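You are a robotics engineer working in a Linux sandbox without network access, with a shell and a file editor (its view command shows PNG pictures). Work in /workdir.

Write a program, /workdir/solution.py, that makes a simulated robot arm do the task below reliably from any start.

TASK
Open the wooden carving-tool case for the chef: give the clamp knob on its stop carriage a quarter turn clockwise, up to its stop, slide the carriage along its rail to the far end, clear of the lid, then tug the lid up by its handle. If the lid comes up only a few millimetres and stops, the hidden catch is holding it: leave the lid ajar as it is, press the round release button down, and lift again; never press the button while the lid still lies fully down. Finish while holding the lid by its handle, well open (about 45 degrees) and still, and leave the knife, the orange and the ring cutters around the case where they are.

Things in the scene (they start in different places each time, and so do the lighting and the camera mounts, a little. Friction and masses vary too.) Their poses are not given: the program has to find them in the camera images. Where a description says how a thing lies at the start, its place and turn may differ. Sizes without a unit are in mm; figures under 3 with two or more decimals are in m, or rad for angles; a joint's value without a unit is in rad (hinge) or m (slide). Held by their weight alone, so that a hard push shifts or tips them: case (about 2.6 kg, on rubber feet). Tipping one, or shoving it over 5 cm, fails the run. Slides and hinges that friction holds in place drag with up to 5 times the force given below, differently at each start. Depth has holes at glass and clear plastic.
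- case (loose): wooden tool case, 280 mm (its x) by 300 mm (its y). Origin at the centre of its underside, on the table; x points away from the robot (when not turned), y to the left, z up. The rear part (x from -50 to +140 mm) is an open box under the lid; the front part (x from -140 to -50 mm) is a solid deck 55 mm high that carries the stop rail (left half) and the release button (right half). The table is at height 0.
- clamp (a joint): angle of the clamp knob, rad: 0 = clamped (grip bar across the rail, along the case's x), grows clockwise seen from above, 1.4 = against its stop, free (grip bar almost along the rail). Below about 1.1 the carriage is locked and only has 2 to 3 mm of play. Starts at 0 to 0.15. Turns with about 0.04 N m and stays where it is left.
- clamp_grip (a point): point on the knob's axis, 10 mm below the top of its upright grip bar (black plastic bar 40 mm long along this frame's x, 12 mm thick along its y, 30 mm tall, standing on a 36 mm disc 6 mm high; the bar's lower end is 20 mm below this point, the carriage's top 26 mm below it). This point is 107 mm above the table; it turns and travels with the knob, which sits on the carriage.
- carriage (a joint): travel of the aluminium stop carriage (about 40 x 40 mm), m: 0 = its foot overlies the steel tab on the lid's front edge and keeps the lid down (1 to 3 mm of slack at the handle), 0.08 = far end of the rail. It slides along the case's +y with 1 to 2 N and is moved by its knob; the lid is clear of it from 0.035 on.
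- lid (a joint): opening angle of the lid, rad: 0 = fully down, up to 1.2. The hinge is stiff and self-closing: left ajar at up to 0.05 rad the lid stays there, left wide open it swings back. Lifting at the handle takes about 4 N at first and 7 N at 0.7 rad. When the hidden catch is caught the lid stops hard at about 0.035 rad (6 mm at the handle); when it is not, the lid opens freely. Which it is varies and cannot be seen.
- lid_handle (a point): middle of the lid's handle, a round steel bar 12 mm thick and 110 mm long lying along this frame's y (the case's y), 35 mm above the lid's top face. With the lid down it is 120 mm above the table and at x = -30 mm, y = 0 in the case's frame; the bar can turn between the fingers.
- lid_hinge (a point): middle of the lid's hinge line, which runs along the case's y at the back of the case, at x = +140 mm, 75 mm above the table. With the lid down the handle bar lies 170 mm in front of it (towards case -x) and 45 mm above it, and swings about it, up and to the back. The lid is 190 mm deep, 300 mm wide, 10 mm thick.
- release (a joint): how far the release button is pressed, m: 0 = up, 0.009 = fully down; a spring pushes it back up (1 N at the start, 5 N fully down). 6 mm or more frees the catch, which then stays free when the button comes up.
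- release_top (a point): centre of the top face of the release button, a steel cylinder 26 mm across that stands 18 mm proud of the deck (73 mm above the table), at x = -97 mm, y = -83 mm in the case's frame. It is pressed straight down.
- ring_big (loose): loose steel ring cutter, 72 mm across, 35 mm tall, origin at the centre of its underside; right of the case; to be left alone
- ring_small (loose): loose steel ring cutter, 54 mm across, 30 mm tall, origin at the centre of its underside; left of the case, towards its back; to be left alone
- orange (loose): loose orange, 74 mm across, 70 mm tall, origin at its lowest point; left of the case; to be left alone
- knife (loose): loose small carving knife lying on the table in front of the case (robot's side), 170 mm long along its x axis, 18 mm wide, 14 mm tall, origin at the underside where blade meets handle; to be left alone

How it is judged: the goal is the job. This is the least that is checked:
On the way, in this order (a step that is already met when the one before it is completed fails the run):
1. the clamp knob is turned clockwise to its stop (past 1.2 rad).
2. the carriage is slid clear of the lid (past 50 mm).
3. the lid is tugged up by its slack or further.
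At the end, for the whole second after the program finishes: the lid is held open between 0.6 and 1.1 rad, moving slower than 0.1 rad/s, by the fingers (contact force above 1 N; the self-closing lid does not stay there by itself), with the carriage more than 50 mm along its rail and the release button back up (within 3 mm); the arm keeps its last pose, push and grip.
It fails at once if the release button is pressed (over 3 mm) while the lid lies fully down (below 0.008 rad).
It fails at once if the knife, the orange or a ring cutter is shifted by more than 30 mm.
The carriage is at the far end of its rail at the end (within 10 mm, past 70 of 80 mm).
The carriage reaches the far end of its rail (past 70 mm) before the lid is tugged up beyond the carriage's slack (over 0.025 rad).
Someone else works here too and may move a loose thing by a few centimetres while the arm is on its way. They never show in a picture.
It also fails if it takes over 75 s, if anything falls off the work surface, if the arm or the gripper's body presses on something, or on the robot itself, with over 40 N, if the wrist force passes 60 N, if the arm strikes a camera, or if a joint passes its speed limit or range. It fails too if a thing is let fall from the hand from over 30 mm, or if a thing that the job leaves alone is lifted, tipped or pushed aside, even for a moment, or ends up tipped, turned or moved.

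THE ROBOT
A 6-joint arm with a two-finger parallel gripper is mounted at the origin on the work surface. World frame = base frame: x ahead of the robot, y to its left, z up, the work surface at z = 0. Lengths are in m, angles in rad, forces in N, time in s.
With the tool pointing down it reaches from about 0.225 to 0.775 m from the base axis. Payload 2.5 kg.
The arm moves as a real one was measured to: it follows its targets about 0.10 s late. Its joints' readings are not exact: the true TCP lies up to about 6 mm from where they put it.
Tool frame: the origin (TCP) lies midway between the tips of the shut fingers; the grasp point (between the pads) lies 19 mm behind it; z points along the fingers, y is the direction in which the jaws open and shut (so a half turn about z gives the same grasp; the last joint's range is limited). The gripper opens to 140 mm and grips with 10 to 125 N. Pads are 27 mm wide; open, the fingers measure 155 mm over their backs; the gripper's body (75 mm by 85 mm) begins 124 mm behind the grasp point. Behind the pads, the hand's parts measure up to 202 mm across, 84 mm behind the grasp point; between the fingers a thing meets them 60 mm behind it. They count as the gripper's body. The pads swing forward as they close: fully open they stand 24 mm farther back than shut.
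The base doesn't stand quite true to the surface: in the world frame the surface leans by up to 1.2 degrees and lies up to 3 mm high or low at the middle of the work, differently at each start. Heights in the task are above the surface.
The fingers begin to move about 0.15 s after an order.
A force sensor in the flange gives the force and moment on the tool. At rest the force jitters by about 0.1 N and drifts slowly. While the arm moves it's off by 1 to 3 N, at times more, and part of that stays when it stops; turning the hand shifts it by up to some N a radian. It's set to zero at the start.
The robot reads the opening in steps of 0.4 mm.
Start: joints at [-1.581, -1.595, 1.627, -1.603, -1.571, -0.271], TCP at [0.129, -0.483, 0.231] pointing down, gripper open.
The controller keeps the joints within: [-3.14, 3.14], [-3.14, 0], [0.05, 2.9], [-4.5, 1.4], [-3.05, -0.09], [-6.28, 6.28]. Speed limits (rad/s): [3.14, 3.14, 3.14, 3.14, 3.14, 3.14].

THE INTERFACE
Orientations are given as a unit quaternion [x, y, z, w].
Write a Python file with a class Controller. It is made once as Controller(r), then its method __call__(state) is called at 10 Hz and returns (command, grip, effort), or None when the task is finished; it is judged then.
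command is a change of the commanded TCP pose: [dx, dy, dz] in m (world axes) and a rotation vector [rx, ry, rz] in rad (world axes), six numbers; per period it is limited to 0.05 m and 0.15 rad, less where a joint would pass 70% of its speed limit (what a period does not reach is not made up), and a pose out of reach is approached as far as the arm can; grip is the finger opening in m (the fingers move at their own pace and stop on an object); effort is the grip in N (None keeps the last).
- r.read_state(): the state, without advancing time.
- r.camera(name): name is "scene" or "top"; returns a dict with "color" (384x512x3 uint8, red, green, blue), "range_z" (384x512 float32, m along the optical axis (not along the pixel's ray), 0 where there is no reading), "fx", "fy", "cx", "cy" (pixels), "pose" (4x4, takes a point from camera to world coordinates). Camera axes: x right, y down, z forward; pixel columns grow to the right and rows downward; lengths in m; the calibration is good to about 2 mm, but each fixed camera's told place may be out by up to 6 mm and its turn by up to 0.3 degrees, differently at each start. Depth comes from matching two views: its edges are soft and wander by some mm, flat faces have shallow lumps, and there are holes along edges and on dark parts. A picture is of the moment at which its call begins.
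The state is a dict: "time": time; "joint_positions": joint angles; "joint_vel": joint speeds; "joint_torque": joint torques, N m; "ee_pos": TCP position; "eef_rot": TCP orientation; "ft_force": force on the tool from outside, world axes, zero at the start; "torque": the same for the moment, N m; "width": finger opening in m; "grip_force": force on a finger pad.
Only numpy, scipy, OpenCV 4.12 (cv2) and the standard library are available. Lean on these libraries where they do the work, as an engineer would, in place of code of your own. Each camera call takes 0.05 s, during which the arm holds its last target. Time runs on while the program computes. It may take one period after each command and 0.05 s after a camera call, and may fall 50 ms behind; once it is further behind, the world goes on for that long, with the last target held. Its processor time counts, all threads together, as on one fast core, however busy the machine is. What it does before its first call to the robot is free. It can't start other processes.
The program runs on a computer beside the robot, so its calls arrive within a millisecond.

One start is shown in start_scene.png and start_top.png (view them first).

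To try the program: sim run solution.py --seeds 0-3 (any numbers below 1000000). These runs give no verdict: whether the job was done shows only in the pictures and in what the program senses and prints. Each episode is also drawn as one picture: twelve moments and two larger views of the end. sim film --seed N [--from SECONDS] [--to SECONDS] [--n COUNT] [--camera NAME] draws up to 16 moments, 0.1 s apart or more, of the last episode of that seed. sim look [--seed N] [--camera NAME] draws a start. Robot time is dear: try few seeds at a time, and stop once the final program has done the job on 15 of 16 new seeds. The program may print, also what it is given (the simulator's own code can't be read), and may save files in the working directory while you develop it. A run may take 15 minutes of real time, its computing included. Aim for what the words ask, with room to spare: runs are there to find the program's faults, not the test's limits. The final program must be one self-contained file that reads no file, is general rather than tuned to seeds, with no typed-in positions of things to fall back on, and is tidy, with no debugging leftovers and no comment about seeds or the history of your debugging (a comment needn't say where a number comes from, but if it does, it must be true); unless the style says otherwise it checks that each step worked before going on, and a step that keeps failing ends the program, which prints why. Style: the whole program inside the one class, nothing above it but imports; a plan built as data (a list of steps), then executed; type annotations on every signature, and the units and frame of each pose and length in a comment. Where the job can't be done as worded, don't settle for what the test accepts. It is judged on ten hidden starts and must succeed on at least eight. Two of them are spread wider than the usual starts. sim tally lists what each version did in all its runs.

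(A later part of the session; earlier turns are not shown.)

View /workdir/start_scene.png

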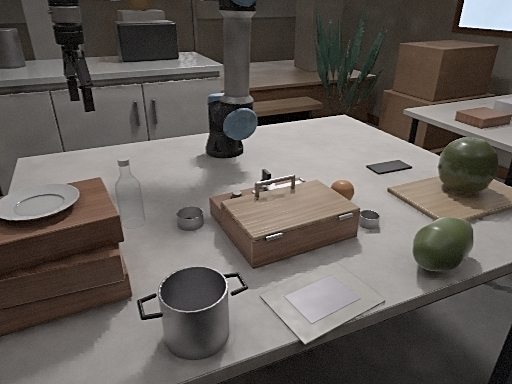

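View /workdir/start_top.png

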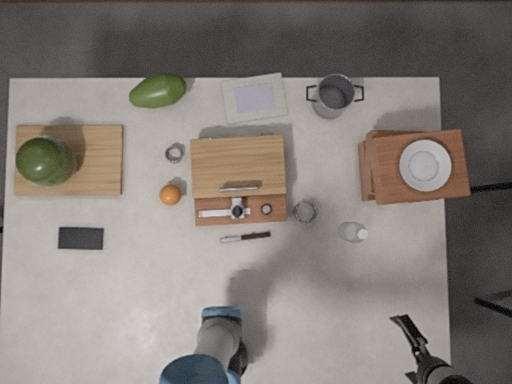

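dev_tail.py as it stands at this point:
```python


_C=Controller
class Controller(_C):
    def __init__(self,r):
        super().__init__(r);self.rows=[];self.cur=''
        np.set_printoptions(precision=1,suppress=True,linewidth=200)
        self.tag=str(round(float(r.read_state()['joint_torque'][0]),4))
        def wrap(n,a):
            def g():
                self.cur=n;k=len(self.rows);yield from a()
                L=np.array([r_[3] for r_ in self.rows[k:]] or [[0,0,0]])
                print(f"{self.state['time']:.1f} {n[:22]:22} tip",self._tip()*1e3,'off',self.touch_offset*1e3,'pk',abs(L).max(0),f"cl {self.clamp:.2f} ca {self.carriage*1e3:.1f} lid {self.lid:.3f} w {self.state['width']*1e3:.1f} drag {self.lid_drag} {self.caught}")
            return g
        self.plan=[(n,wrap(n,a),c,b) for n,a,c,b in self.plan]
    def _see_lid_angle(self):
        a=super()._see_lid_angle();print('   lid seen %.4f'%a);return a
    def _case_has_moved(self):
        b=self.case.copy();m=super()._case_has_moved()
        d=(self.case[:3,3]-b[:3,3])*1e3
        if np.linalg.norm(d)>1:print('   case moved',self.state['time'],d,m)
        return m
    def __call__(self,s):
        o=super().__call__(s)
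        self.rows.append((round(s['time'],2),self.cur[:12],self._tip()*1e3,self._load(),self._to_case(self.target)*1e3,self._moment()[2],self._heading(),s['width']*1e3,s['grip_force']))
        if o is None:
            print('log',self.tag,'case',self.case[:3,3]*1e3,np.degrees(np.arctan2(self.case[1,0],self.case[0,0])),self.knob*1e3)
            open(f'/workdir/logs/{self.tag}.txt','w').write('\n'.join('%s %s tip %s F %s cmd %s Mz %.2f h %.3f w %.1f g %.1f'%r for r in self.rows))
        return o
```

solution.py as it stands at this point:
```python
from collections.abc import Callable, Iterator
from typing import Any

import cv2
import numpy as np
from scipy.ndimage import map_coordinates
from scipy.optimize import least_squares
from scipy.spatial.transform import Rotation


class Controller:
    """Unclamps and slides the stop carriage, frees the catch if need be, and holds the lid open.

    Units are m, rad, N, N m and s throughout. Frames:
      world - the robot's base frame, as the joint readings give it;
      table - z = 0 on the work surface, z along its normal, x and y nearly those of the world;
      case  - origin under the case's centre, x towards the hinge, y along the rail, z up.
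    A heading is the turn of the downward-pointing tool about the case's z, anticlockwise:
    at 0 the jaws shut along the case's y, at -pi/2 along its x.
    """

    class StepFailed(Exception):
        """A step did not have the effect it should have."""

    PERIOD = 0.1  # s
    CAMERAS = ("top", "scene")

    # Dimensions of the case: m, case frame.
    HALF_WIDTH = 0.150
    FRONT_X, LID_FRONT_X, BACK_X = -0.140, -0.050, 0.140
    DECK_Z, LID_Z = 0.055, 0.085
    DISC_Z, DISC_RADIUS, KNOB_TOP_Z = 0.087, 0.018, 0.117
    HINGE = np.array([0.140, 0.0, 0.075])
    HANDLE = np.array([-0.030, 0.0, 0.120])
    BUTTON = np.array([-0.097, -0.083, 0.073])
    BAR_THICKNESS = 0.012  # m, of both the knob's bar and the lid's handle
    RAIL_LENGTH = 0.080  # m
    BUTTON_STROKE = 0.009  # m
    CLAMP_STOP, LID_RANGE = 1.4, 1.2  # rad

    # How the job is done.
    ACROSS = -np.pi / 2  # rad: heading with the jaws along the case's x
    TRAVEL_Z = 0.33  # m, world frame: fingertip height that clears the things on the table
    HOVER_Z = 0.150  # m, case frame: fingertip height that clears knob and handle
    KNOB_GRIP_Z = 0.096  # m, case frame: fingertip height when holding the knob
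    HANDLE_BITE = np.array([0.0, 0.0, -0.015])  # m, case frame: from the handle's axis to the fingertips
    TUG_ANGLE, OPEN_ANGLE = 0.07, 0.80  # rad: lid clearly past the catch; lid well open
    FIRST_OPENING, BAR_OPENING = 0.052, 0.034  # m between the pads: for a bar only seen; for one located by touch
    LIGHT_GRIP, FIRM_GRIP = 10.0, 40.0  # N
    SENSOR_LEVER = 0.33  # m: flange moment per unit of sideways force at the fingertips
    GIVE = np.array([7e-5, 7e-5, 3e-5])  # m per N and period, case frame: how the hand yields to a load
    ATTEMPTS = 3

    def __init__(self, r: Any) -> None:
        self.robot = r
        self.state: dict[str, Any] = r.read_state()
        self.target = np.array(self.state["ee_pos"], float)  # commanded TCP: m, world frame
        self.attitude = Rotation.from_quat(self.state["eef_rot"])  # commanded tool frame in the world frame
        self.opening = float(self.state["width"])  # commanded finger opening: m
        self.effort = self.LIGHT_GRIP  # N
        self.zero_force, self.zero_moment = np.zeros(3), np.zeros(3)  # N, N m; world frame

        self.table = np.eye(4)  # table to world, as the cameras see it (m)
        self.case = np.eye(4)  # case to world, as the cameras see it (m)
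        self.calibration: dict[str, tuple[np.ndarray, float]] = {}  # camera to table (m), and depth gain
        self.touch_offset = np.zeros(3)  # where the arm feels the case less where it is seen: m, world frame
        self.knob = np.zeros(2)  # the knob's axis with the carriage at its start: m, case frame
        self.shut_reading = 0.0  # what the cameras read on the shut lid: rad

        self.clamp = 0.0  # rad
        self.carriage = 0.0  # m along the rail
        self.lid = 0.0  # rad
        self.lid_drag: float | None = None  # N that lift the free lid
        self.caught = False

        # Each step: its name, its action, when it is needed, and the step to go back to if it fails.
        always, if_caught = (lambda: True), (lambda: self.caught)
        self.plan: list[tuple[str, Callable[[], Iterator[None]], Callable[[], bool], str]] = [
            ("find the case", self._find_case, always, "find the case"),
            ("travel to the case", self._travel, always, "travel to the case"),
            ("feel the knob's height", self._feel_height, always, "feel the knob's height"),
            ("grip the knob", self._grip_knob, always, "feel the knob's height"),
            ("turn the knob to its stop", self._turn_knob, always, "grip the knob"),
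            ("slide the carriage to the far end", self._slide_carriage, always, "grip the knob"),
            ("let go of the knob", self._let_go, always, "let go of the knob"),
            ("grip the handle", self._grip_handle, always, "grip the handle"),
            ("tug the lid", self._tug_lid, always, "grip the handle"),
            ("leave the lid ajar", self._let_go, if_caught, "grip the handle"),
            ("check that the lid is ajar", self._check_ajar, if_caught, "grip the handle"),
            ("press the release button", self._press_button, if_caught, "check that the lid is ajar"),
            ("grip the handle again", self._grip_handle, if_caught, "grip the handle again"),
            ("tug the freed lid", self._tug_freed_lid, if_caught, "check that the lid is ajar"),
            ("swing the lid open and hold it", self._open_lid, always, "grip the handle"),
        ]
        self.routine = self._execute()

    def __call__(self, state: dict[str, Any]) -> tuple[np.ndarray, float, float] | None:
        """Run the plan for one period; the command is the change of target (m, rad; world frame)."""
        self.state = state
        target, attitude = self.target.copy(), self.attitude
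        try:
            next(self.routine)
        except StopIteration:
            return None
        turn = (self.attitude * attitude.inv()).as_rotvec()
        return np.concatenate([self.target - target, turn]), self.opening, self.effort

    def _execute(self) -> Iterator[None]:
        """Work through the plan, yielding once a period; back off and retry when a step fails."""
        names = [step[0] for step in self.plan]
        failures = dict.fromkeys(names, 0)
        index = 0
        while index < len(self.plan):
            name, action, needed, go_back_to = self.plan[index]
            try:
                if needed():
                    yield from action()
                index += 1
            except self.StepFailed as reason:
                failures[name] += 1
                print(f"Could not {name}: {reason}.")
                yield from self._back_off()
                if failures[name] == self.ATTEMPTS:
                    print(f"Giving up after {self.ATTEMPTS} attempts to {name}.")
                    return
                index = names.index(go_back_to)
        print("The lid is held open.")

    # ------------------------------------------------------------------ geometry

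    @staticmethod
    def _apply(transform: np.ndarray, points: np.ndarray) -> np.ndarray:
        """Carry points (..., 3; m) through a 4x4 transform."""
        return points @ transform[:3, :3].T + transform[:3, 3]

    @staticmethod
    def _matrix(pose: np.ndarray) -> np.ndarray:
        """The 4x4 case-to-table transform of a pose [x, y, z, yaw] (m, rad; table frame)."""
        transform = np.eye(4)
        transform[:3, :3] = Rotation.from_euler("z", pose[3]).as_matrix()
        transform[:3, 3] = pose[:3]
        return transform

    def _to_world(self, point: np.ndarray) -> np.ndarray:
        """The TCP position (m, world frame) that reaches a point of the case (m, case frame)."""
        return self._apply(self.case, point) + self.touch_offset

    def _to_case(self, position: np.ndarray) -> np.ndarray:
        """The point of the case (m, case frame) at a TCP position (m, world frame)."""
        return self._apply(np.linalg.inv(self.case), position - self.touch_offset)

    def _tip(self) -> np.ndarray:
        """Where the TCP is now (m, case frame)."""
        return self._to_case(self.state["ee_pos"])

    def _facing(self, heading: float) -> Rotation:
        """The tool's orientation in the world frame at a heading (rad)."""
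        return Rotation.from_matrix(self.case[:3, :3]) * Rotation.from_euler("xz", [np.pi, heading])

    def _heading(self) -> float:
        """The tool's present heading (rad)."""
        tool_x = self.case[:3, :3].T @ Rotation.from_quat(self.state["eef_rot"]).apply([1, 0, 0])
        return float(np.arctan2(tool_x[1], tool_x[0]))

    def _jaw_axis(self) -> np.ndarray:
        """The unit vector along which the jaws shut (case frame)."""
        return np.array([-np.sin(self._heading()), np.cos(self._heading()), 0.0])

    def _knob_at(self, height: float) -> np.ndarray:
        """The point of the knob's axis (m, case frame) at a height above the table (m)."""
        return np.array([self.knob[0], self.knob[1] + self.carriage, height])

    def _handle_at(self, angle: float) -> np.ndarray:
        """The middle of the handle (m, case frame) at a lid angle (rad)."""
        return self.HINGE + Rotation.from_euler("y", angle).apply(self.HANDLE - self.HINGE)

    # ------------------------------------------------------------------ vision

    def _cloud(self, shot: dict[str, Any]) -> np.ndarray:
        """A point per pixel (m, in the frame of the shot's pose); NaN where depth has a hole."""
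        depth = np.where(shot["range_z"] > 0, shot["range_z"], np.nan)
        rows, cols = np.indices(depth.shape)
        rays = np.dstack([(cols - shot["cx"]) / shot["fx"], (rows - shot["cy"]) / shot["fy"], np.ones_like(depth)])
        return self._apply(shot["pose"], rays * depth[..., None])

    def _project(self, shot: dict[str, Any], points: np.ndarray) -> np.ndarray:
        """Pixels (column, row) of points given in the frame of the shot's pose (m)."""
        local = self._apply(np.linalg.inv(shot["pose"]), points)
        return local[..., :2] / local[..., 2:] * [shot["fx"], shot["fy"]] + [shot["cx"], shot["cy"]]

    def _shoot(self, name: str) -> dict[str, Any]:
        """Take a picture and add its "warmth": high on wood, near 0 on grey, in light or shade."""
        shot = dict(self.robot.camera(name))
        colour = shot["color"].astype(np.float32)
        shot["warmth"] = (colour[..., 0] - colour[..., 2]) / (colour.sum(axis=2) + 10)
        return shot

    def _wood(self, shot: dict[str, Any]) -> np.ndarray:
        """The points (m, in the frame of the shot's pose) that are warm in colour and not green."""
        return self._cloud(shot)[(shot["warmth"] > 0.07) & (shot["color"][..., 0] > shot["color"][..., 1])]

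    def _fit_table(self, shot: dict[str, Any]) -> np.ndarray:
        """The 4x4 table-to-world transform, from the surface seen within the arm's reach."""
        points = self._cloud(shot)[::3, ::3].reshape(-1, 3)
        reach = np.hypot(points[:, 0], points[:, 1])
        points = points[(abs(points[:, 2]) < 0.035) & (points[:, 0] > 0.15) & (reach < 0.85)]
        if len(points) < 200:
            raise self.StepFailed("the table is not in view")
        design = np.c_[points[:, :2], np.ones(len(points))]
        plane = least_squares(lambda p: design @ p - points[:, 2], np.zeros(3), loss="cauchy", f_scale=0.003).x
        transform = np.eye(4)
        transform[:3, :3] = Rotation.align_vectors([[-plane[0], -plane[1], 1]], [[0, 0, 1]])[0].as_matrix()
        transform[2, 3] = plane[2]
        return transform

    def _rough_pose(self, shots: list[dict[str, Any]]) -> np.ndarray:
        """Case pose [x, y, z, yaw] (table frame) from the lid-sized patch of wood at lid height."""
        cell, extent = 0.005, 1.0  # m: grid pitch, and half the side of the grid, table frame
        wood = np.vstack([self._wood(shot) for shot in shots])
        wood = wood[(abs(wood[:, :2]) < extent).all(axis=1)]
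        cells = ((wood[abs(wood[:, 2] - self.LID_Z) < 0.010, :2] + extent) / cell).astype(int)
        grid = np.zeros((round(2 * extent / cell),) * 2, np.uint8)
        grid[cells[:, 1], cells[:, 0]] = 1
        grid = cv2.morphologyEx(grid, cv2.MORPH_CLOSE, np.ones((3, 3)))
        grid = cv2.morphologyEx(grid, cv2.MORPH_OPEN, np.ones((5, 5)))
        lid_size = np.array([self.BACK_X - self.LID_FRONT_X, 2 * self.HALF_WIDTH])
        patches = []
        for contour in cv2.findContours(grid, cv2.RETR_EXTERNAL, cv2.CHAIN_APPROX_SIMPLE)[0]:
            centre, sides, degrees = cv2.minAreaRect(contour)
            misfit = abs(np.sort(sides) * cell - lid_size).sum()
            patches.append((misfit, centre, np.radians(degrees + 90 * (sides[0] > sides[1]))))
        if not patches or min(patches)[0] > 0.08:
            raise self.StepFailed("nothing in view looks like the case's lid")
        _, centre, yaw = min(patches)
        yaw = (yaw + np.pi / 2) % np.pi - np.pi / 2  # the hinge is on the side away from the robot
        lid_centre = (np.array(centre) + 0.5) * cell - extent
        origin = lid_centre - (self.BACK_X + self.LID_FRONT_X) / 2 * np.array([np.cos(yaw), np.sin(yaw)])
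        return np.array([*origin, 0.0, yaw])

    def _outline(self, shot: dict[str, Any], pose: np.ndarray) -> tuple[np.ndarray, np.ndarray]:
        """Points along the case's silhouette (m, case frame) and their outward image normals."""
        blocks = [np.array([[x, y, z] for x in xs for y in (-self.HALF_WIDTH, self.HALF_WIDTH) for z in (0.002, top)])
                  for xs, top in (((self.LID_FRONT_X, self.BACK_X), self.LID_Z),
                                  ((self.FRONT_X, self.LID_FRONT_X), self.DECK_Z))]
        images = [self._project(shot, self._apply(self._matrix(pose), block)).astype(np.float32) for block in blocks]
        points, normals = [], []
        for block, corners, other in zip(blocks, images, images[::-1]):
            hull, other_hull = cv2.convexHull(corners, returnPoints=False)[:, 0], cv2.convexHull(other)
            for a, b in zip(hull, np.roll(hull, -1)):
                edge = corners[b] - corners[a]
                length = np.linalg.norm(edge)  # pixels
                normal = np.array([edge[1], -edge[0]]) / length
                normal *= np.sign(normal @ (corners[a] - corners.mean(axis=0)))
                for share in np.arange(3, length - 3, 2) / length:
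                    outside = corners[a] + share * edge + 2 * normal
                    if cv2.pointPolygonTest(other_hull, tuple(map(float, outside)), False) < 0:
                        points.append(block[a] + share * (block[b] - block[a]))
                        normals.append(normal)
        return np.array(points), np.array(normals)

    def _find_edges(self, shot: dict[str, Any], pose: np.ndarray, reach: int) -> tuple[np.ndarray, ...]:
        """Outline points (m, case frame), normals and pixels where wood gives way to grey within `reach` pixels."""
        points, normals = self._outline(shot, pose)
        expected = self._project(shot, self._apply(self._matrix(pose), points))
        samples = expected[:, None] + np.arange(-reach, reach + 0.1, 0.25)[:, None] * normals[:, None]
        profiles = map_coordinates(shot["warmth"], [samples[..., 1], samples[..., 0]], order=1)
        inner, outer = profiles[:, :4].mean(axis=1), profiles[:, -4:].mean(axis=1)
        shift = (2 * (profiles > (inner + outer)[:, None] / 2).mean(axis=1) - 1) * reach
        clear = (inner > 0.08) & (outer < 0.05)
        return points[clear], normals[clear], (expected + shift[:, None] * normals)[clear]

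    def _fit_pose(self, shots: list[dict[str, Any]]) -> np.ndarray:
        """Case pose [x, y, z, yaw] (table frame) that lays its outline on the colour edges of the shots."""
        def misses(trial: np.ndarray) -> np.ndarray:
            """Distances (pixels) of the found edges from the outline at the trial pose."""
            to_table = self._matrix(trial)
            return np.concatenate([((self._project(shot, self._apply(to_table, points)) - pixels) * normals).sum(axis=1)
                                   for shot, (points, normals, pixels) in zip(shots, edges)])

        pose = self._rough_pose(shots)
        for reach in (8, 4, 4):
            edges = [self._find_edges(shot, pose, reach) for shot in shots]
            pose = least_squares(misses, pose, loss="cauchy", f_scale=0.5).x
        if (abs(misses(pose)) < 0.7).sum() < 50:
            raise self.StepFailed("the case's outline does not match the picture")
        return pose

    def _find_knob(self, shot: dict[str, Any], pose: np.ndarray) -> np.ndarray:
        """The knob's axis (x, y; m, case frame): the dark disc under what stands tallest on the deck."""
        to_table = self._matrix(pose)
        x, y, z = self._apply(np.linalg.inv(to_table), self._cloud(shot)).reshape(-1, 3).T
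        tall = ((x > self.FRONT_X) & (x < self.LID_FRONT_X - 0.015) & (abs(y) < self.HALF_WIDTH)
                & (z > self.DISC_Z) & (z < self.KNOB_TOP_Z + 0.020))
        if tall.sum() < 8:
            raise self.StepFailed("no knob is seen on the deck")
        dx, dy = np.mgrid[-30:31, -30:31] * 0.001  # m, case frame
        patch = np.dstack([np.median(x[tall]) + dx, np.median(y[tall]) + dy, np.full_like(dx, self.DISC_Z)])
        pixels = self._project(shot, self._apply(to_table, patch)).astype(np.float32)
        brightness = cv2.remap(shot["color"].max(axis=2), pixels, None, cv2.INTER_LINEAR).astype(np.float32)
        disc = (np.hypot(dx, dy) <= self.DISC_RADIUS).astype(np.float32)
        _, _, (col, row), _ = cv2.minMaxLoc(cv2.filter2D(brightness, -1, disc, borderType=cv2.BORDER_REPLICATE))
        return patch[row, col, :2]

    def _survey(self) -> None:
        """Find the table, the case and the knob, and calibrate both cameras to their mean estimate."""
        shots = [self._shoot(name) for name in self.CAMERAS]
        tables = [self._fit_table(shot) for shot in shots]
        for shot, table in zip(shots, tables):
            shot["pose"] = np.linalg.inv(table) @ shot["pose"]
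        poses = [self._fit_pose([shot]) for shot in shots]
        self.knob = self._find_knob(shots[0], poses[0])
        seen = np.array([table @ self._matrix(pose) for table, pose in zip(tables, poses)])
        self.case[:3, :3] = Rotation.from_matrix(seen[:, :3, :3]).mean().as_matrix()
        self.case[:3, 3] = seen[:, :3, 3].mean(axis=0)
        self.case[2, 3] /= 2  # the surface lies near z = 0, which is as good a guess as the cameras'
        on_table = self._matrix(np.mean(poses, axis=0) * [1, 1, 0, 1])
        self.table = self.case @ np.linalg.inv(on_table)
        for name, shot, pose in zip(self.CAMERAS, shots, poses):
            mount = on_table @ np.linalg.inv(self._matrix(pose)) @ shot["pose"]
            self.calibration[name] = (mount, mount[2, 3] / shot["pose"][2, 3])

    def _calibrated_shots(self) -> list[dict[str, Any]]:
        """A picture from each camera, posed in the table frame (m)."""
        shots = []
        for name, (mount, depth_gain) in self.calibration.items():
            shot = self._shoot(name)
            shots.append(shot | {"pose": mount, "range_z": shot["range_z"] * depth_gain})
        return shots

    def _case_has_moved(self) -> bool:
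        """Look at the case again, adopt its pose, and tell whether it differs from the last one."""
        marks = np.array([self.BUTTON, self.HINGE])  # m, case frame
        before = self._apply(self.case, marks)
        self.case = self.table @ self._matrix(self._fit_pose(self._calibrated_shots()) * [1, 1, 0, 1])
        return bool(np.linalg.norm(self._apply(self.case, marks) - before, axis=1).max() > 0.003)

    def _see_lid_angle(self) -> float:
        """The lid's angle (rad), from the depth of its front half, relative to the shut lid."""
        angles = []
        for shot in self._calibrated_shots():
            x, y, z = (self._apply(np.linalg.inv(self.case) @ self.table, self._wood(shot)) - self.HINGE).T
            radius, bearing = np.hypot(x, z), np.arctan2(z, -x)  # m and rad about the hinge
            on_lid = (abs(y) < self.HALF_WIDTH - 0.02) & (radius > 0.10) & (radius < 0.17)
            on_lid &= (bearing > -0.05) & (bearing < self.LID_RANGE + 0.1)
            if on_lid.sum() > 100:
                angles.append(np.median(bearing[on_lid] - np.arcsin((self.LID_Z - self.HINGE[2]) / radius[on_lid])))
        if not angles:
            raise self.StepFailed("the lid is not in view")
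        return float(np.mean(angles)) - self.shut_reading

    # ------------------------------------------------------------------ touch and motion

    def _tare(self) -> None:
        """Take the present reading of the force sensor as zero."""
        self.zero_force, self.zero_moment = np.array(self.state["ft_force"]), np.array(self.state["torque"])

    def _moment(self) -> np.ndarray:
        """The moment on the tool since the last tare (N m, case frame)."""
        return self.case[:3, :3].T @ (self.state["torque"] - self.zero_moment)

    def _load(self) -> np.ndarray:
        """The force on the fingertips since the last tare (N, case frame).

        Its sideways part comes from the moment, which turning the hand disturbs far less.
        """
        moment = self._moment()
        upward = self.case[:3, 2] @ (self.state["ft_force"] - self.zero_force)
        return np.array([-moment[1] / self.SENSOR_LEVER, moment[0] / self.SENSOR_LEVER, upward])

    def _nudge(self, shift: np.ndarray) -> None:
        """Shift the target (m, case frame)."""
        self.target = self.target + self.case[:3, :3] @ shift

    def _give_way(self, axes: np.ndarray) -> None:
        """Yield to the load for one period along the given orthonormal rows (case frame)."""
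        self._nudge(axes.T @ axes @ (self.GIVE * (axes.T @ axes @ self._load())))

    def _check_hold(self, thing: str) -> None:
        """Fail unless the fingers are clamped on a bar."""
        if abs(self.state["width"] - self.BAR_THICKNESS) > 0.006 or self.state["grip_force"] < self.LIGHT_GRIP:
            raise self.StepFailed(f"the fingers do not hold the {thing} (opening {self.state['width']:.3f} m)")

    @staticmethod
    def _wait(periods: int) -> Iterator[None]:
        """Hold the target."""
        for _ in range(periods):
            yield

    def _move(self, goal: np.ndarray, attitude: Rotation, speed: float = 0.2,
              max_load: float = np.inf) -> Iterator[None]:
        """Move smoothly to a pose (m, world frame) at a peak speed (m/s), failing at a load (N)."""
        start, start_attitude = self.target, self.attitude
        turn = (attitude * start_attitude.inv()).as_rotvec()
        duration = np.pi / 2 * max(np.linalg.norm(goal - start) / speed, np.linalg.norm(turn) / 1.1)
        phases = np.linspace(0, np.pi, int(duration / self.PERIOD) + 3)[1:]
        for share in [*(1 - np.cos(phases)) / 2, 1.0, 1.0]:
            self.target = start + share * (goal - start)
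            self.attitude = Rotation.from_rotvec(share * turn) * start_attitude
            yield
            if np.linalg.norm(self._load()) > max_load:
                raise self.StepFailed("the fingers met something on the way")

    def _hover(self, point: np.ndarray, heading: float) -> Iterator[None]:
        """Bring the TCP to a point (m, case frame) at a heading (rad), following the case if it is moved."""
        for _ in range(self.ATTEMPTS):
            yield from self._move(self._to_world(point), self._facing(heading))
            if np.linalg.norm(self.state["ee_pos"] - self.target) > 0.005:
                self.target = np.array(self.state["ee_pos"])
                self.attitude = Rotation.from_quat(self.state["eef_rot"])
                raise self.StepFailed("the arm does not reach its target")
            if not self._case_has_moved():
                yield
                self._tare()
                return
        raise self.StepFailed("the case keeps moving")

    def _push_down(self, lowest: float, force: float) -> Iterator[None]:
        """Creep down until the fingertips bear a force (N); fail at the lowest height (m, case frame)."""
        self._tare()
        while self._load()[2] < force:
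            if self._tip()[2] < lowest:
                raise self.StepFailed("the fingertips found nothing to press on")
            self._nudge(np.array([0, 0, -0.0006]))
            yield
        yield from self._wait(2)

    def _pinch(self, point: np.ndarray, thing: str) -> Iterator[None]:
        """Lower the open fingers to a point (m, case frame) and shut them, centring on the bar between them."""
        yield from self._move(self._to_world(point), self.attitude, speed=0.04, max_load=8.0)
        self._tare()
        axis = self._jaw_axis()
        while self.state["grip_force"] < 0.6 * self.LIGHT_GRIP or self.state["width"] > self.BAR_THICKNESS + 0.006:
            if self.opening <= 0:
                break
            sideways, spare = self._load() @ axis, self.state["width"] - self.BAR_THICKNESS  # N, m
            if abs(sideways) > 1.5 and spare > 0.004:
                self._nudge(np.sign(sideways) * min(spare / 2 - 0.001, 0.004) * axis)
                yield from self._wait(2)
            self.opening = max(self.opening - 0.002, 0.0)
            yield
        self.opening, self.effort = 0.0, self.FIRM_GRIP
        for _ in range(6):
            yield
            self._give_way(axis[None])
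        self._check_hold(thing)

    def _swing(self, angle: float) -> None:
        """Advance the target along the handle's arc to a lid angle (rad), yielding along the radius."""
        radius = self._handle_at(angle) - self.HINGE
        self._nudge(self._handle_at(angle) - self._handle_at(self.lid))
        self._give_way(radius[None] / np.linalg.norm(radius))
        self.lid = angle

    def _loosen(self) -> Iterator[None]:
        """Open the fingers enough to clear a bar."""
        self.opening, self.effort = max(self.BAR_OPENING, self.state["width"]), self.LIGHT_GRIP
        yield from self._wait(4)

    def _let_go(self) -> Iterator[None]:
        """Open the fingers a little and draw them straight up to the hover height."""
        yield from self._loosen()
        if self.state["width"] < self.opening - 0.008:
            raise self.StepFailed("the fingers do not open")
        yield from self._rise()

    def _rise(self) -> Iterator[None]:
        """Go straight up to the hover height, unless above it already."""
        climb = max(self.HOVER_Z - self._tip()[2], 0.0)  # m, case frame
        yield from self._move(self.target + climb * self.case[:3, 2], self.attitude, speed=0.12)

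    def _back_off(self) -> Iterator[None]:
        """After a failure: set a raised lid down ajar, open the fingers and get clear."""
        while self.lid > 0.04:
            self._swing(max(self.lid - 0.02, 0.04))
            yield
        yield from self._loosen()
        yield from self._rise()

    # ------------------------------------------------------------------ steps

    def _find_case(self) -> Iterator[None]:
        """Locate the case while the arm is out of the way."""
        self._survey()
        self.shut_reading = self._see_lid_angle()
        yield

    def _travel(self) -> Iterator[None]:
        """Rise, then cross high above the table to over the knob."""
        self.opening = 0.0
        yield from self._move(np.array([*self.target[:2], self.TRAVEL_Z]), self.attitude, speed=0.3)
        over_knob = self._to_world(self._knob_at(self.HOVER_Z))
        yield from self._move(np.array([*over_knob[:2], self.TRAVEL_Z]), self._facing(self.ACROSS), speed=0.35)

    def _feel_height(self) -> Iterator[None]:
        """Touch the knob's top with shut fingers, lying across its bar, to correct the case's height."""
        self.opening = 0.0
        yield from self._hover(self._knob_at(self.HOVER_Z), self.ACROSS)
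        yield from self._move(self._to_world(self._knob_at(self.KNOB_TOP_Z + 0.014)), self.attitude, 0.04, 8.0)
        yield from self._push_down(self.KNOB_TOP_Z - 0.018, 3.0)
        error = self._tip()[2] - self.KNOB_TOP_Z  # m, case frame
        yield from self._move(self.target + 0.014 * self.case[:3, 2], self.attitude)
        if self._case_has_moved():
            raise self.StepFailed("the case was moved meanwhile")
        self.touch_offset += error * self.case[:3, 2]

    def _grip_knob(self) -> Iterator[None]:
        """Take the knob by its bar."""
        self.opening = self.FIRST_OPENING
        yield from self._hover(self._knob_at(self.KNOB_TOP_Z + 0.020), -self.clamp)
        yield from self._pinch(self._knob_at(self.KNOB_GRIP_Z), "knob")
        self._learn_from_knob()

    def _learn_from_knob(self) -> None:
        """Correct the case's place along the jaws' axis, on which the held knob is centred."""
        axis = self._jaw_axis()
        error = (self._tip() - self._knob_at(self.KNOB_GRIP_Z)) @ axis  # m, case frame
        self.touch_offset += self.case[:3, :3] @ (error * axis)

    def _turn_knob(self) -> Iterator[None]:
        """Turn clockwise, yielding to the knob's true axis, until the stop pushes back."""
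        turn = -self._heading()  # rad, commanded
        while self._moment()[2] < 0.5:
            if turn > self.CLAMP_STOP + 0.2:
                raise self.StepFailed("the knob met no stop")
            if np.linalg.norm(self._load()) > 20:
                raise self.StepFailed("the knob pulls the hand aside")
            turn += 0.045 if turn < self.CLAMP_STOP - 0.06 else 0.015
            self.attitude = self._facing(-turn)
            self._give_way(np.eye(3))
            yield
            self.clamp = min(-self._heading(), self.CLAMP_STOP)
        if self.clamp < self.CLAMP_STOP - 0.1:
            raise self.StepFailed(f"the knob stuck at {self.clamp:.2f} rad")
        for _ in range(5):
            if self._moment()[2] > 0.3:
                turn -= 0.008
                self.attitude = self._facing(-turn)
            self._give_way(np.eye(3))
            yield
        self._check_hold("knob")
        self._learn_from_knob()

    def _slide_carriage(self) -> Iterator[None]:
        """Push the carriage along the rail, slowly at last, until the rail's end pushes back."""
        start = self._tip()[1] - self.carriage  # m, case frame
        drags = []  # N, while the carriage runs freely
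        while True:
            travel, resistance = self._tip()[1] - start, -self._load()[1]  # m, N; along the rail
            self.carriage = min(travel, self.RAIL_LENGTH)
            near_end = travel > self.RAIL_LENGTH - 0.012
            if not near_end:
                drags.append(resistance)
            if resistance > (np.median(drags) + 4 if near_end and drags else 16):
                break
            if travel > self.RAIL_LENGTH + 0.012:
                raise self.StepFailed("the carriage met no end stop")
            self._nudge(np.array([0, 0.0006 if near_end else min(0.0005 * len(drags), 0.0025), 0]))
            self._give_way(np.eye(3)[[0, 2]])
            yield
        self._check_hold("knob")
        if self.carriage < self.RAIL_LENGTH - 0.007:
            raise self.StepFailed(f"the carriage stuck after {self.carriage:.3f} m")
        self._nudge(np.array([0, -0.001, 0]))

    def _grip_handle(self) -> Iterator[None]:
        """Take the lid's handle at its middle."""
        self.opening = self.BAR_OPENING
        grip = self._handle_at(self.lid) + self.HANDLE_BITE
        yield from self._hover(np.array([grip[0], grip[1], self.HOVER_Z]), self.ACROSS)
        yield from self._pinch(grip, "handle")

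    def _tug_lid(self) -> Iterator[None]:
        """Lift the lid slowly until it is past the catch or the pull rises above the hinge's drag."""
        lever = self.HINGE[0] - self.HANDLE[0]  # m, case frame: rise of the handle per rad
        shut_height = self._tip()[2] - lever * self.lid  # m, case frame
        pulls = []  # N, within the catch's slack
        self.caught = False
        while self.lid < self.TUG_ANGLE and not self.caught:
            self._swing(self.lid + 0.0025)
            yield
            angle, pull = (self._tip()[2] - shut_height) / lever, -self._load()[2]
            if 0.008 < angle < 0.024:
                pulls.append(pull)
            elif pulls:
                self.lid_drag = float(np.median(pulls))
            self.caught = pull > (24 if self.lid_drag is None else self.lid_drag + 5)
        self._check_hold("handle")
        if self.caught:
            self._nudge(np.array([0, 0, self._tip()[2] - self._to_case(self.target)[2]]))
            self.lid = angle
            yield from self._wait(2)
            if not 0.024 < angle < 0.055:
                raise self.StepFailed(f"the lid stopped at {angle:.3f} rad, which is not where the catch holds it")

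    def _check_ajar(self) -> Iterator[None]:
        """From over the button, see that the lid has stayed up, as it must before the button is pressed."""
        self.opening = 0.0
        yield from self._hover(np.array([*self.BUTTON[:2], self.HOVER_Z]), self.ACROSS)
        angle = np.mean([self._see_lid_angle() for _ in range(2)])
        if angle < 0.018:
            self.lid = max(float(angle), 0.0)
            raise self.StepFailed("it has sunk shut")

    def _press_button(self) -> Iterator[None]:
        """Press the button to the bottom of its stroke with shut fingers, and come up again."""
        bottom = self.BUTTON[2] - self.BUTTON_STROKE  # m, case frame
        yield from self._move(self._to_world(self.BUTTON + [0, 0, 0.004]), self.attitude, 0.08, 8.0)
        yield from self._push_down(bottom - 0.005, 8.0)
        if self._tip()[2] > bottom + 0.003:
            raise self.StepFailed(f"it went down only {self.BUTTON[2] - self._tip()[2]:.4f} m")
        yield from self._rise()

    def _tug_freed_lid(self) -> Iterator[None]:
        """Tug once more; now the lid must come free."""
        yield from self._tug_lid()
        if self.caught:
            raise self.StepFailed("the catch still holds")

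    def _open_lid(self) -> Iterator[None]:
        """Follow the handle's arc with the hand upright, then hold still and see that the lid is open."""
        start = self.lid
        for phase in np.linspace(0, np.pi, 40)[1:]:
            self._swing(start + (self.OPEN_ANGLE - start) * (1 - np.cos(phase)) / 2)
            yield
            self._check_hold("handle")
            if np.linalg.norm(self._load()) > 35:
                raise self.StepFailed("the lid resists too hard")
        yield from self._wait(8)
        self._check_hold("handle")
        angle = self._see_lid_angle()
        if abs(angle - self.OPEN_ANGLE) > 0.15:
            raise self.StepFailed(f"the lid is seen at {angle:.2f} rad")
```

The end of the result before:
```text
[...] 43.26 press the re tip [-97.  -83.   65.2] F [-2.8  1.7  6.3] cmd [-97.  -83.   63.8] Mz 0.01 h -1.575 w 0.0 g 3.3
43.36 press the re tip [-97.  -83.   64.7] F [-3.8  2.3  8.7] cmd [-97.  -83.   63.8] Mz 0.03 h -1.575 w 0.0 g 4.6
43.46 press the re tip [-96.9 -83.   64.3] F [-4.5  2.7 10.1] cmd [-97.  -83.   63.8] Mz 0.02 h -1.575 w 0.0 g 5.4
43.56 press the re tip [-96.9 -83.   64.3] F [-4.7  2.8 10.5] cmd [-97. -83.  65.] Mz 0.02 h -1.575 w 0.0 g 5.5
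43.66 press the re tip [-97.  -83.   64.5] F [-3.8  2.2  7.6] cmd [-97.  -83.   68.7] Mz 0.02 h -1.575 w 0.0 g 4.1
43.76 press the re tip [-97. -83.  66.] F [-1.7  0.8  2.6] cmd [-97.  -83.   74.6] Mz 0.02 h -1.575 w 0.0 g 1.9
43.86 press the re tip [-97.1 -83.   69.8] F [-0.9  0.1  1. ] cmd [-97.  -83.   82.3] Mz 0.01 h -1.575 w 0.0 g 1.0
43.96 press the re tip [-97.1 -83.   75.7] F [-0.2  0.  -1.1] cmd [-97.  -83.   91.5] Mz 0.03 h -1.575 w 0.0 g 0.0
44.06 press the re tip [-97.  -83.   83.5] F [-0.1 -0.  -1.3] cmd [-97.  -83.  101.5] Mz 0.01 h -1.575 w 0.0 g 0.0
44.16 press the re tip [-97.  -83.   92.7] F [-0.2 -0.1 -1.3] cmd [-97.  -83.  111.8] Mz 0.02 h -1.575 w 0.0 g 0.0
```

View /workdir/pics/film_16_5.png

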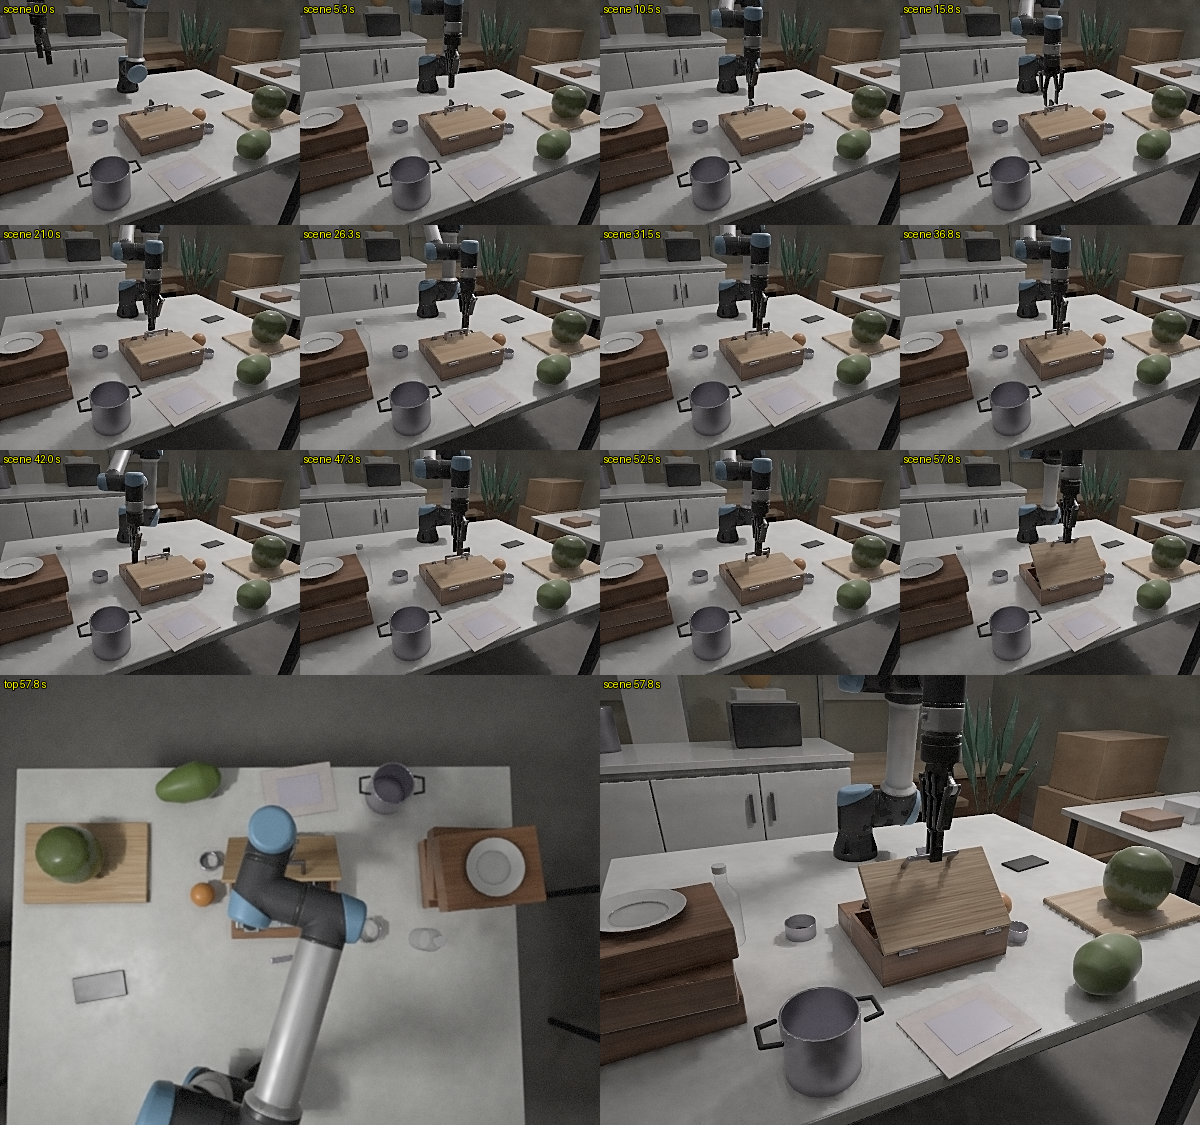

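```bash
cd /workdir; cat > ed.py <<'E'
s=open('solution.py').read()
def rp(a,b):
    global s
    assert s.count(a)==1,a
    s=s.replace(a,b)
def between(a,b,new):
    global s
    i=s.index(a);j=s.index(b,i);s=s[:i]+new+s[j:]
between('    def _give_way(','    def _check_hold','''    def _give_way(self, axes: np.ndarray, wanted: np.ndarray | float = 0.0) -> None:
        """Yield for one period along orthonormal axes (rows; case frame) to all but the wanted load (N)."""
        onto_axes = axes.T @ axes
        self._nudge(onto_axes @ (self.GIVE * (onto_axes @ (self._load() - wanted))))

    def _learn_offset(self, point: np.ndarray) -> None:
        """Correct the case's place along the jaws' axis, given a point on the held bar (m, case frame)."""
        axis = self._jaw_axis()
        self.touch_offset += self.case[:3, :3] @ ((self._tip() - point) @ axis * axis)

''')
between('    def _learn_from_knob(','    def _turn_knob','')
rp('''"knob")
        self._learn_from_knob()

    def _turn''','''"knob")

    def _turn''')
rp('self._learn_from_knob()','self._learn_offset(self._knob_at(self.KNOB_GRIP_Z))')
between('        while self.state["grip_force"] < 0.6','    def _swing','''        for _ in range(50):
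            sideways, spare = self._load() @ axis, self.state["width"] - self.BAR_THICKNESS  # N, m
            both_pads_touch = self.state["grip_force"] - abs(sideways) / 2 > 2
            if both_pads_touch or self.opening <= 0:
                break
            if abs(sideways) > 1.5:
                self.opening = self.state["width"]
                self._nudge(np.sign(sideways) * np.clip(spare / 2 - 0.001, 0.0005, 0.005) * axis)
                yield from self._wait(2)
            self.opening = max(self.opening - (0.002 if spare > 0.008 else 0.001), 0.0)
            yield
        self.opening, self.effort = 0.0, self.FIRM_GRIP
        for _ in range(5):
            yield
            self._give_way(axis[None])
        self._check_hold(thing)
        self._learn_offset(point)

''')
between('    def _swing','    def _loosen','''    def _swing(self, angle: float) -> None:
        """Advance the target along the handle's arc to a lid angle (rad), yielding along the radius.

        A pull away from the hinge, growing with the angle, keeps the case from being dragged backwards.
        """
        outward = self._handle_at(angle) - self.HINGE
        outward /= np.linalg.norm(outward)
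        self._nudge(self._handle_at(angle) - self._handle_at(self.lid))
        self._give_way(outward[None], -self.OUTWARD_PULL * angle / self.OPEN_ANGLE * outward)
        self.lid = angle

''')
rp('''    SENSOR_LEVER''','''    HOLD_DOWN, OUTWARD_PULL = 14.0, 4.0  # N: down on the sliding knob; away from the hinge on the open lid
    SENSOR_LEVER''')
rp('10.0, 40.0  # N','10.0, 32.0  # N')
rp('0.0, -0.015])','0.0, -0.018])')
rp('''        """Push the carriage along the rail, slowly at last, until the rail's end pushes back."""
''','''        """Push the carriage along the rail, slowly at last, until the rail's end pushes back.

        Bearing down on the knob makes the case's feet grip, so that the carriage moves and not the case.
        """
        across_rail, bearing = np.eye(3)[[0, 2]], np.array([0, 0, self.HOLD_DOWN])  # case frame; N
        for _ in range(3):
            self._give_way(across_rail, bearing)
            yield
''')
rp('self._give_way(np.eye(3)[[0, 2]])','self._give_way(across_rail, bearing)')
rp('np.median(drags) + 4 if near_end and drags else 16','np.median(drags[-10:]) + 2.5 if near_end and drags else 18')
open('solution.py','w').write(s)
E
python3 ed.py
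python3 - <<'E'
s=open('/workdir/dev_tail.py').read()
s=s.replace("""        if o is None:
""","""        if o is None:
            print('raw F',self.case[:3,:3].T@(s['ft_force']-self.zero_force),'load',self._load())
            T=np.linalg.inv(self.table)@self.case;p0=np.r_[T[:3,3],np.arctan2(T[1,0],T[0,0])];sh=self._calibrated_shots();E=[self._find_edges(q,p0,4) for q in sh]
            E=[[a[e[0][:,2]<.056] for a in e] for e in E]
            f=lambda d:np.concatenate([((self._project(q,self._apply(self._matrix(p0+[d[0],d[1],0,d[2]]),X))-U)*N).sum(1) for q,(X,N,U) in zip(sh,E)])
            print('case shift in swing',least_squares(f,np.zeros(3),loss='cauchy',f_scale=.5).x*1e3)
""")
open('/workdir/dev_tail.py','w').write(s)
E
cat solution.py dev_tail.py > dev.py; sim run dev.py --seeds 5-8
```

```text
seed 5: ran (60.26 s, 0.06 s of it while the program computed)
  peaks (forces smoothed over 0.04 s; joint_speed as a share of its limit): {'wrist_N': 16.06, 'joint_speed': 0.32}
  printed:
       lid seen 0.0026
    0.4 find the case          tip [-449.8 -420.   240.3] off [0. 0. 0.] pk [0. 0. 0.] cl 0.00 ca 0.0 lid 0.000 w 139.9 drag None False
    4.1 travel to the case     tip [-101.8   11.8  331.7] off [0. 0. 0.] pk [0.2 0.3 2. ] cl 0.00 ca 0.0 lid 0.000 w 0.0 drag None False
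    10.7 feel the knob's height tip [-101.8    8.5  130.4] off [-0.   0.  -2.2] pk [ 3.1  1.3 10.2] cl 0.00 ca 0.0 lid 0.000 w 0.0 drag None False
    19.3 grip the knob          tip [-101.8    8.7   96.1] off [-0.1  4.1 -2.2] pk [1.3 3.3 2.7] cl 0.00 ca 0.0 lid 0.000 w 10.2 drag None False
    23.3 turn the knob to its s tip [-101.9    9.3   96.2] off [ 0.4  4.2 -2.2] pk [1.1 0.7 2.2] cl 1.40 ca 0.0 lid 0.000 w 10.2 drag None False
    28.3 slide the carriage to  tip [-102.7   89.6   95.8] off [ 0.4  4.2 -2.2] pk [ 3.6  6.4 14.4] cl 1.40 ca 80.0 lid 0.000 w 10.2 drag None False
    29.8 let go of the knob     tip [-103.6   90.4  150. ] off [ 0.4  4.2 -2.2] pk [ 0.6  9.5 12.6] cl 1.40 ca 80.0 lid 0.000 w 34.0 drag None False
    36.4 grip the handle        tip [-30.   -0.  102.1] off [-1.2  4.2 -2.2] pk [6.6 0.8 4.2] cl 1.40 ca 80.0 lid 0.000 w 10.2 drag None False
    38.4 tug the lid            tip [-28.2   0.1 107.8] off [-1.2  4.2 -2.2] pk [ 3.   1.4 12.4] cl 1.40 ca 80.0 lid 0.036 w 10.2 drag 4.889221388343905 True
    39.7 leave the lid ajar     tip [-27.4  -0.  150. ] off [-1.2  4.2 -2.2] pk [6.3 0.1 1.4] cl 1.40 ca 80.0 lid 0.036 w 34.0 drag 4.889221388343905 True
       lid seen 0.0315
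       lid seen 0.0334
    41.1 check that the lid is  tip [-97.4 -82.1 150. ] off [-1.2  4.2 -2.2] pk [0.2 0.2 1. ] cl 1.40 ca 80.0 lid 0.036 w 0.0 drag 4.889221388343905 True
    47.0 press the release butt tip [-97.  -83.  149.5] off [-1.2  4.2 -2.2] pk [ 4.5  2.9 11.3] cl 1.40 ca 80.0 lid 0.036 w 0.0 drag 4.889221388343905 True
    52.7 grip the handle again  tip [-28.3  -0.  108. ] off [-1.7  4.2 -2.2] pk [3.1 0.5 1.3] cl 1.40 ca 80.0 lid 0.036 w 10.2 drag 4.889221388343905 True
    54.1 tug the freed lid      tip [-26.8   0.1 112.9] off [-1.7  4.2 -2.2] pk [1.6 0.8 5.5] cl 1.40 ca 80.0 lid 0.071 w 10.2 drag 4.889221388343905 False
       lid seen 0.7634
    58.8 swing the lid open and tip [ 50.3   0.  212.3] off [-1.7  4.2 -2.2] pk [8.1 0.9 7.6] cl 1.40 ca 80.0 lid 0.800 w 9.8 drag 4.889221388343905 False
    The lid is held open.
    raw F [-5.4 -0.8 -7.4] load [-6.  -0.7 -7.4]
    case shift in swing [-0.6 -0.6  3.9]
    log -0.2353 case [571.9 -50.7  -1.8] 0.8789799034505353 [-101.8    8.7]
seed 6: ran (44.35 s, 0.05 s of it while the program computed)
  peaks (forces smoothed over 0.04 s; joint_speed as a share of its limit): {'wrist_N': 17.84, 'joint_speed': 0.34}
  printed:
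       lid seen 0.0032
    0.3 find the case          tip [-420.7 -521.   229.1] off [0. 0. 0.] pk [0. 0. 0.] cl 0.00 ca 0.0 lid 0.000 w 139.9 drag None False
    4.3 travel to the case     tip [-103.2   10.   330.4] off [0. 0. 0.] pk [0.2 0.2 1.9] cl 0.00 ca 0.0 lid 0.000 w 0.0 drag None False
    10.4 feel the knob's height tip [-101.1    9.6  130.4] off [ 0.  -0.   0.8] pk [ 3.6  0.6 10.8] cl 0.00 ca 0.0 lid 0.000 w 0.0 drag None False
    18.6 grip the knob          tip [-101.2    9.7   96.1] off [0.  1.7 0.8] pk [1.9 3.5 3.1] cl 0.00 ca 0.0 lid 0.000 w 10.6 drag None False
    22.6 turn the knob to its s tip [-101.4   10.7   96.2] off [1.4 2.  0.8] pk [1.6 1.  2.4] cl 1.40 ca 0.0 lid 0.000 w 10.6 drag None False
    27.6 slide the carriage to  tip [-101.9   91.    95.9] off [1.4 2.  0.8] pk [ 4.   7.9 14.4] cl 1.40 ca 80.0 lid 0.000 w 10.6 drag None False
    29.1 let go of the knob     tip [-102.9   91.8  150. ] off [1.4 2.  0.8] pk [ 0.7 11.  14. ] cl 1.40 ca 80.0 lid 0.000 w 34.0 drag None False
    35.4 grip the handle        tip [-30.    0.  102.1] off [0.4 2.  0.8] pk [5.4 0.5 3.5] cl 1.40 ca 80.0 lid 0.000 w 10.2 drag None False
    38.1 tug the lid            tip [-26.9   0.1 112.6] off [0.4 2.  0.8] pk [2.  0.2 7. ] cl 1.40 ca 80.0 lid 0.070 w 10.2 drag 5.243084926661951 False
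       lid seen 0.7720
    42.9 swing the lid open and tip [ 50.8  -0.3 211.8] off [0.4 2.  0.8] pk [7.8 2.3 7.5] cl 1.40 ca 80.0 lid 0.800 w 9.8 drag 5.243084926661951 False
    The lid is held open.
    raw F [-5.9 -2.6 -7.5] load [-6.2 -2.3 -7.5]
    case shift in swing [ 0.2 -0.2 -2.9]
    log 0.2856 case [548.6  37.3  -1.6] -0.09691476149718742 [-101.3    9.7]
seed 7: ran (58.97 s, 0.07 s of it while the program computed)
  peaks (forces smoothed over 0.04 s; joint_speed as a share of its limit): {'wrist_N': 17.14, 'joint_speed': 0.33}
  printed:
       lid seen 0.0052
    0.4 find the case          tip [-399.8 -482.2  244.4] off [0. 0. 0.] pk [0. 0. 0.] cl 0.00 ca 0.0 lid 0.000 w 139.9 drag None False
    4.2 travel to the case     tip [-99.5  13.9 331.4] off [0. 0. 0.] pk [0.1 0.2 2.3] cl 0.00 ca 0.0 lid 0.000 w 0.0 drag None False
    10.5 feel the knob's height tip [-101.2   10.6  130.4] off [ 0.   0.  -0.4] pk [ 4.1  1.1 12.5] cl 0.00 ca 0.0 lid 0.000 w 0.0 drag None False
    18.3 grip the knob          tip [-101.2   10.7   96.1] off [ 0.   0.2 -0.4] pk [0.5 2.  2.1] cl 0.00 ca 0.0 lid 0.000 w 10.2 drag None False
    22.3 turn the knob to its s tip [-101.7   12.4   96.2] off [ 2.4  0.7 -0.3] pk [1.4 1.6 1.7] cl 1.40 ca 0.0 lid 0.000 w 10.2 drag None False
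    27.3 slide the carriage to  tip [-102.3   92.6   95.6] off [ 2.4  0.7 -0.3] pk [ 4.   8.3 14.5] cl 1.40 ca 80.0 lid 0.000 w 10.2 drag None False
    28.8 let go of the knob     tip [-103.4   93.5  150. ] off [ 2.4  0.7 -0.3] pk [ 0.3 11.4 13.4] cl 1.40 ca 80.0 lid 0.000 w 34.0 drag None False
    35.1 grip the handle        tip [-30.    0.  102.1] off [ 1.3  0.7 -0.4] pk [3.5 0.3 2.8] cl 1.40 ca 80.0 lid 0.000 w 10.2 drag None False
    37.0 tug the lid            tip [-28.3   0.1 107.6] off [ 1.3  0.7 -0.4] pk [ 2.4  0.6 10.7] cl 1.40 ca 80.0 lid 0.034 w 10.2 drag 5.084114316854675 True
    38.3 leave the lid ajar     tip [-27.5  -0.  150. ] off [ 1.3  0.7 -0.4] pk [5.4 0.2 1.9] cl 1.40 ca 80.0 lid 0.034 w 34.0 drag 5.084114316854675 True
       lid seen 0.0272
       lid seen 0.0286
    39.7 check that the lid is  tip [-97.1 -82.9 150. ] off [ 1.3  0.7 -0.4] pk [0.2 0.2 1.1] cl 1.40 ca 80.0 lid 0.034 w 0.0 drag 5.084114316854675 True
    45.6 press the release butt tip [-97.  -83.  149.5] off [ 1.3  0.7 -0.4] pk [ 6.2  3.2 14.8] cl 1.40 ca 80.0 lid 0.034 w 0.0 drag 5.084114316854675 True
    51.3 grip the handle again  tip [-28.3   0.  107.8] off [ 0.9  0.7 -0.4] pk [2.2 0.5 2. ] cl 1.40 ca 80.0 lid 0.034 w 10.2 drag 5.084114316854675 True
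    52.8 tug the freed lid      tip [-26.7   0.1 113.1] off [ 0.9  0.7 -0.4] pk [1.7 0.5 6.3] cl 1.40 ca 80.0 lid 0.072 w 10.2 drag 5.084114316854675 False
       lid seen 0.7648
    57.5 swing the lid open and tip [ 50.5   0.  212.2] off [ 0.9  0.7 -0.4] pk [7.8 0.7 7.8] cl 1.40 ca 80.0 lid 0.800 w 9.8 drag 5.084114316854675 False
    The lid is held open.
    raw F [-5.7 -0.7 -7.3] load [-5.9 -0.7 -7.3]
    case shift in swing [-0.2 -0.3 -2. ]
    log -0.4428 case [525.1   8.9  -0.6] 0.7180624213223824 [-101.3   10.7]
seed 8: ran (45.8 s)
  peaks (forces smoothed over 0.04 s; joint_speed as a share of its limit): {'wrist_N': 16.95, 'joint_speed': 0.32}
  printed:
       lid seen -0.0046
    0.3 find the case          tip [-561.7 -494.4  229.3] off [0. 0. 0.] pk [0. 0. 0.] cl 0.00 ca 0.0 lid 0.000 w 139.9 drag None False
    4.6 travel to the case     tip [-100.5    8.4  331.7] off [0. 0. 0.] pk [0.1 0.2 2.3] cl 0.00 ca 0.0 lid 0.000 w 0.0 drag None False
    11.2 feel the knob's height tip [-99.4   8.9 130.5] off [-0.  -0.  -2.3] pk [2.1 0.5 6.9] cl 0.00 ca 0.0 lid 0.000 w 0.0 drag None False
    19.9 grip the knob          tip [-99.5   8.9  96.1] off [-0.4  2.2 -2.3] pk [1.  3.7 2.2] cl 0.00 ca 0.0 lid 0.000 w 10.6 drag None False
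    23.8 turn the knob to its s tip [-98.8   5.   96.2] off [-5.2  0.4 -2.3] pk [3.1 3.3 1.9] cl 1.40 ca 0.0 lid 0.000 w 10.6 drag None False
    28.8 slide the carriage to  tip [-99.7  85.4  95.9] off [-5.2  0.4 -2.3] pk [ 3.7  6.5 14.6] cl 1.40 ca 80.0 lid 0.000 w 10.6 drag None False
    30.3 let go of the knob     tip [-100.8   86.1  150. ] off [-5.2  0.4 -2.3] pk [ 0.2  9.4 13.8] cl 1.40 ca 80.0 lid 0.000 w 34.0 drag None False
    36.8 grip the handle        tip [-30.   -0.  102.1] off [-3.8  0.7 -2.3] pk [4.9 0.3 3. ] cl 1.40 ca 80.0 lid 0.000 w 10.2 drag None False
    39.6 tug the lid            tip [-26.9   0.1 112.6] off [-3.8  0.7 -2.3] pk [2.  0.4 6.7] cl 1.40 ca 80.0 lid 0.070 w 10.2 drag 5.406713533333324 False
       lid seen 0.7757
    44.3 swing the lid open and tip [ 50.6   0.  211.9] off [-3.8  0.7 -2.3] pk [7.6 0.7 7.3] cl 1.40 ca 80.0 lid 0.800 w 9.8 drag 5.406713533333324 False
    The lid is held open.
    raw F [-5.6 -0.8 -7.2] load [-5.9 -0.5 -7.2]
    case shift in swing [0.6 0.1 2.4]
    log 0.2108 case [597.5  98.4  -2.3] 9.654844772477375 [-99.5   8.9]
seed 5 drawn, picture: /workdir/pics/film_20_5.png
seed 6 drawn, picture: /workdir/pics/film_20_6.png
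seed 7 drawn, picture: /workdir/pics/film_20_7.png
seed 8 drawn, picture: /workdir/pics/film_20_8.png
4 run
```

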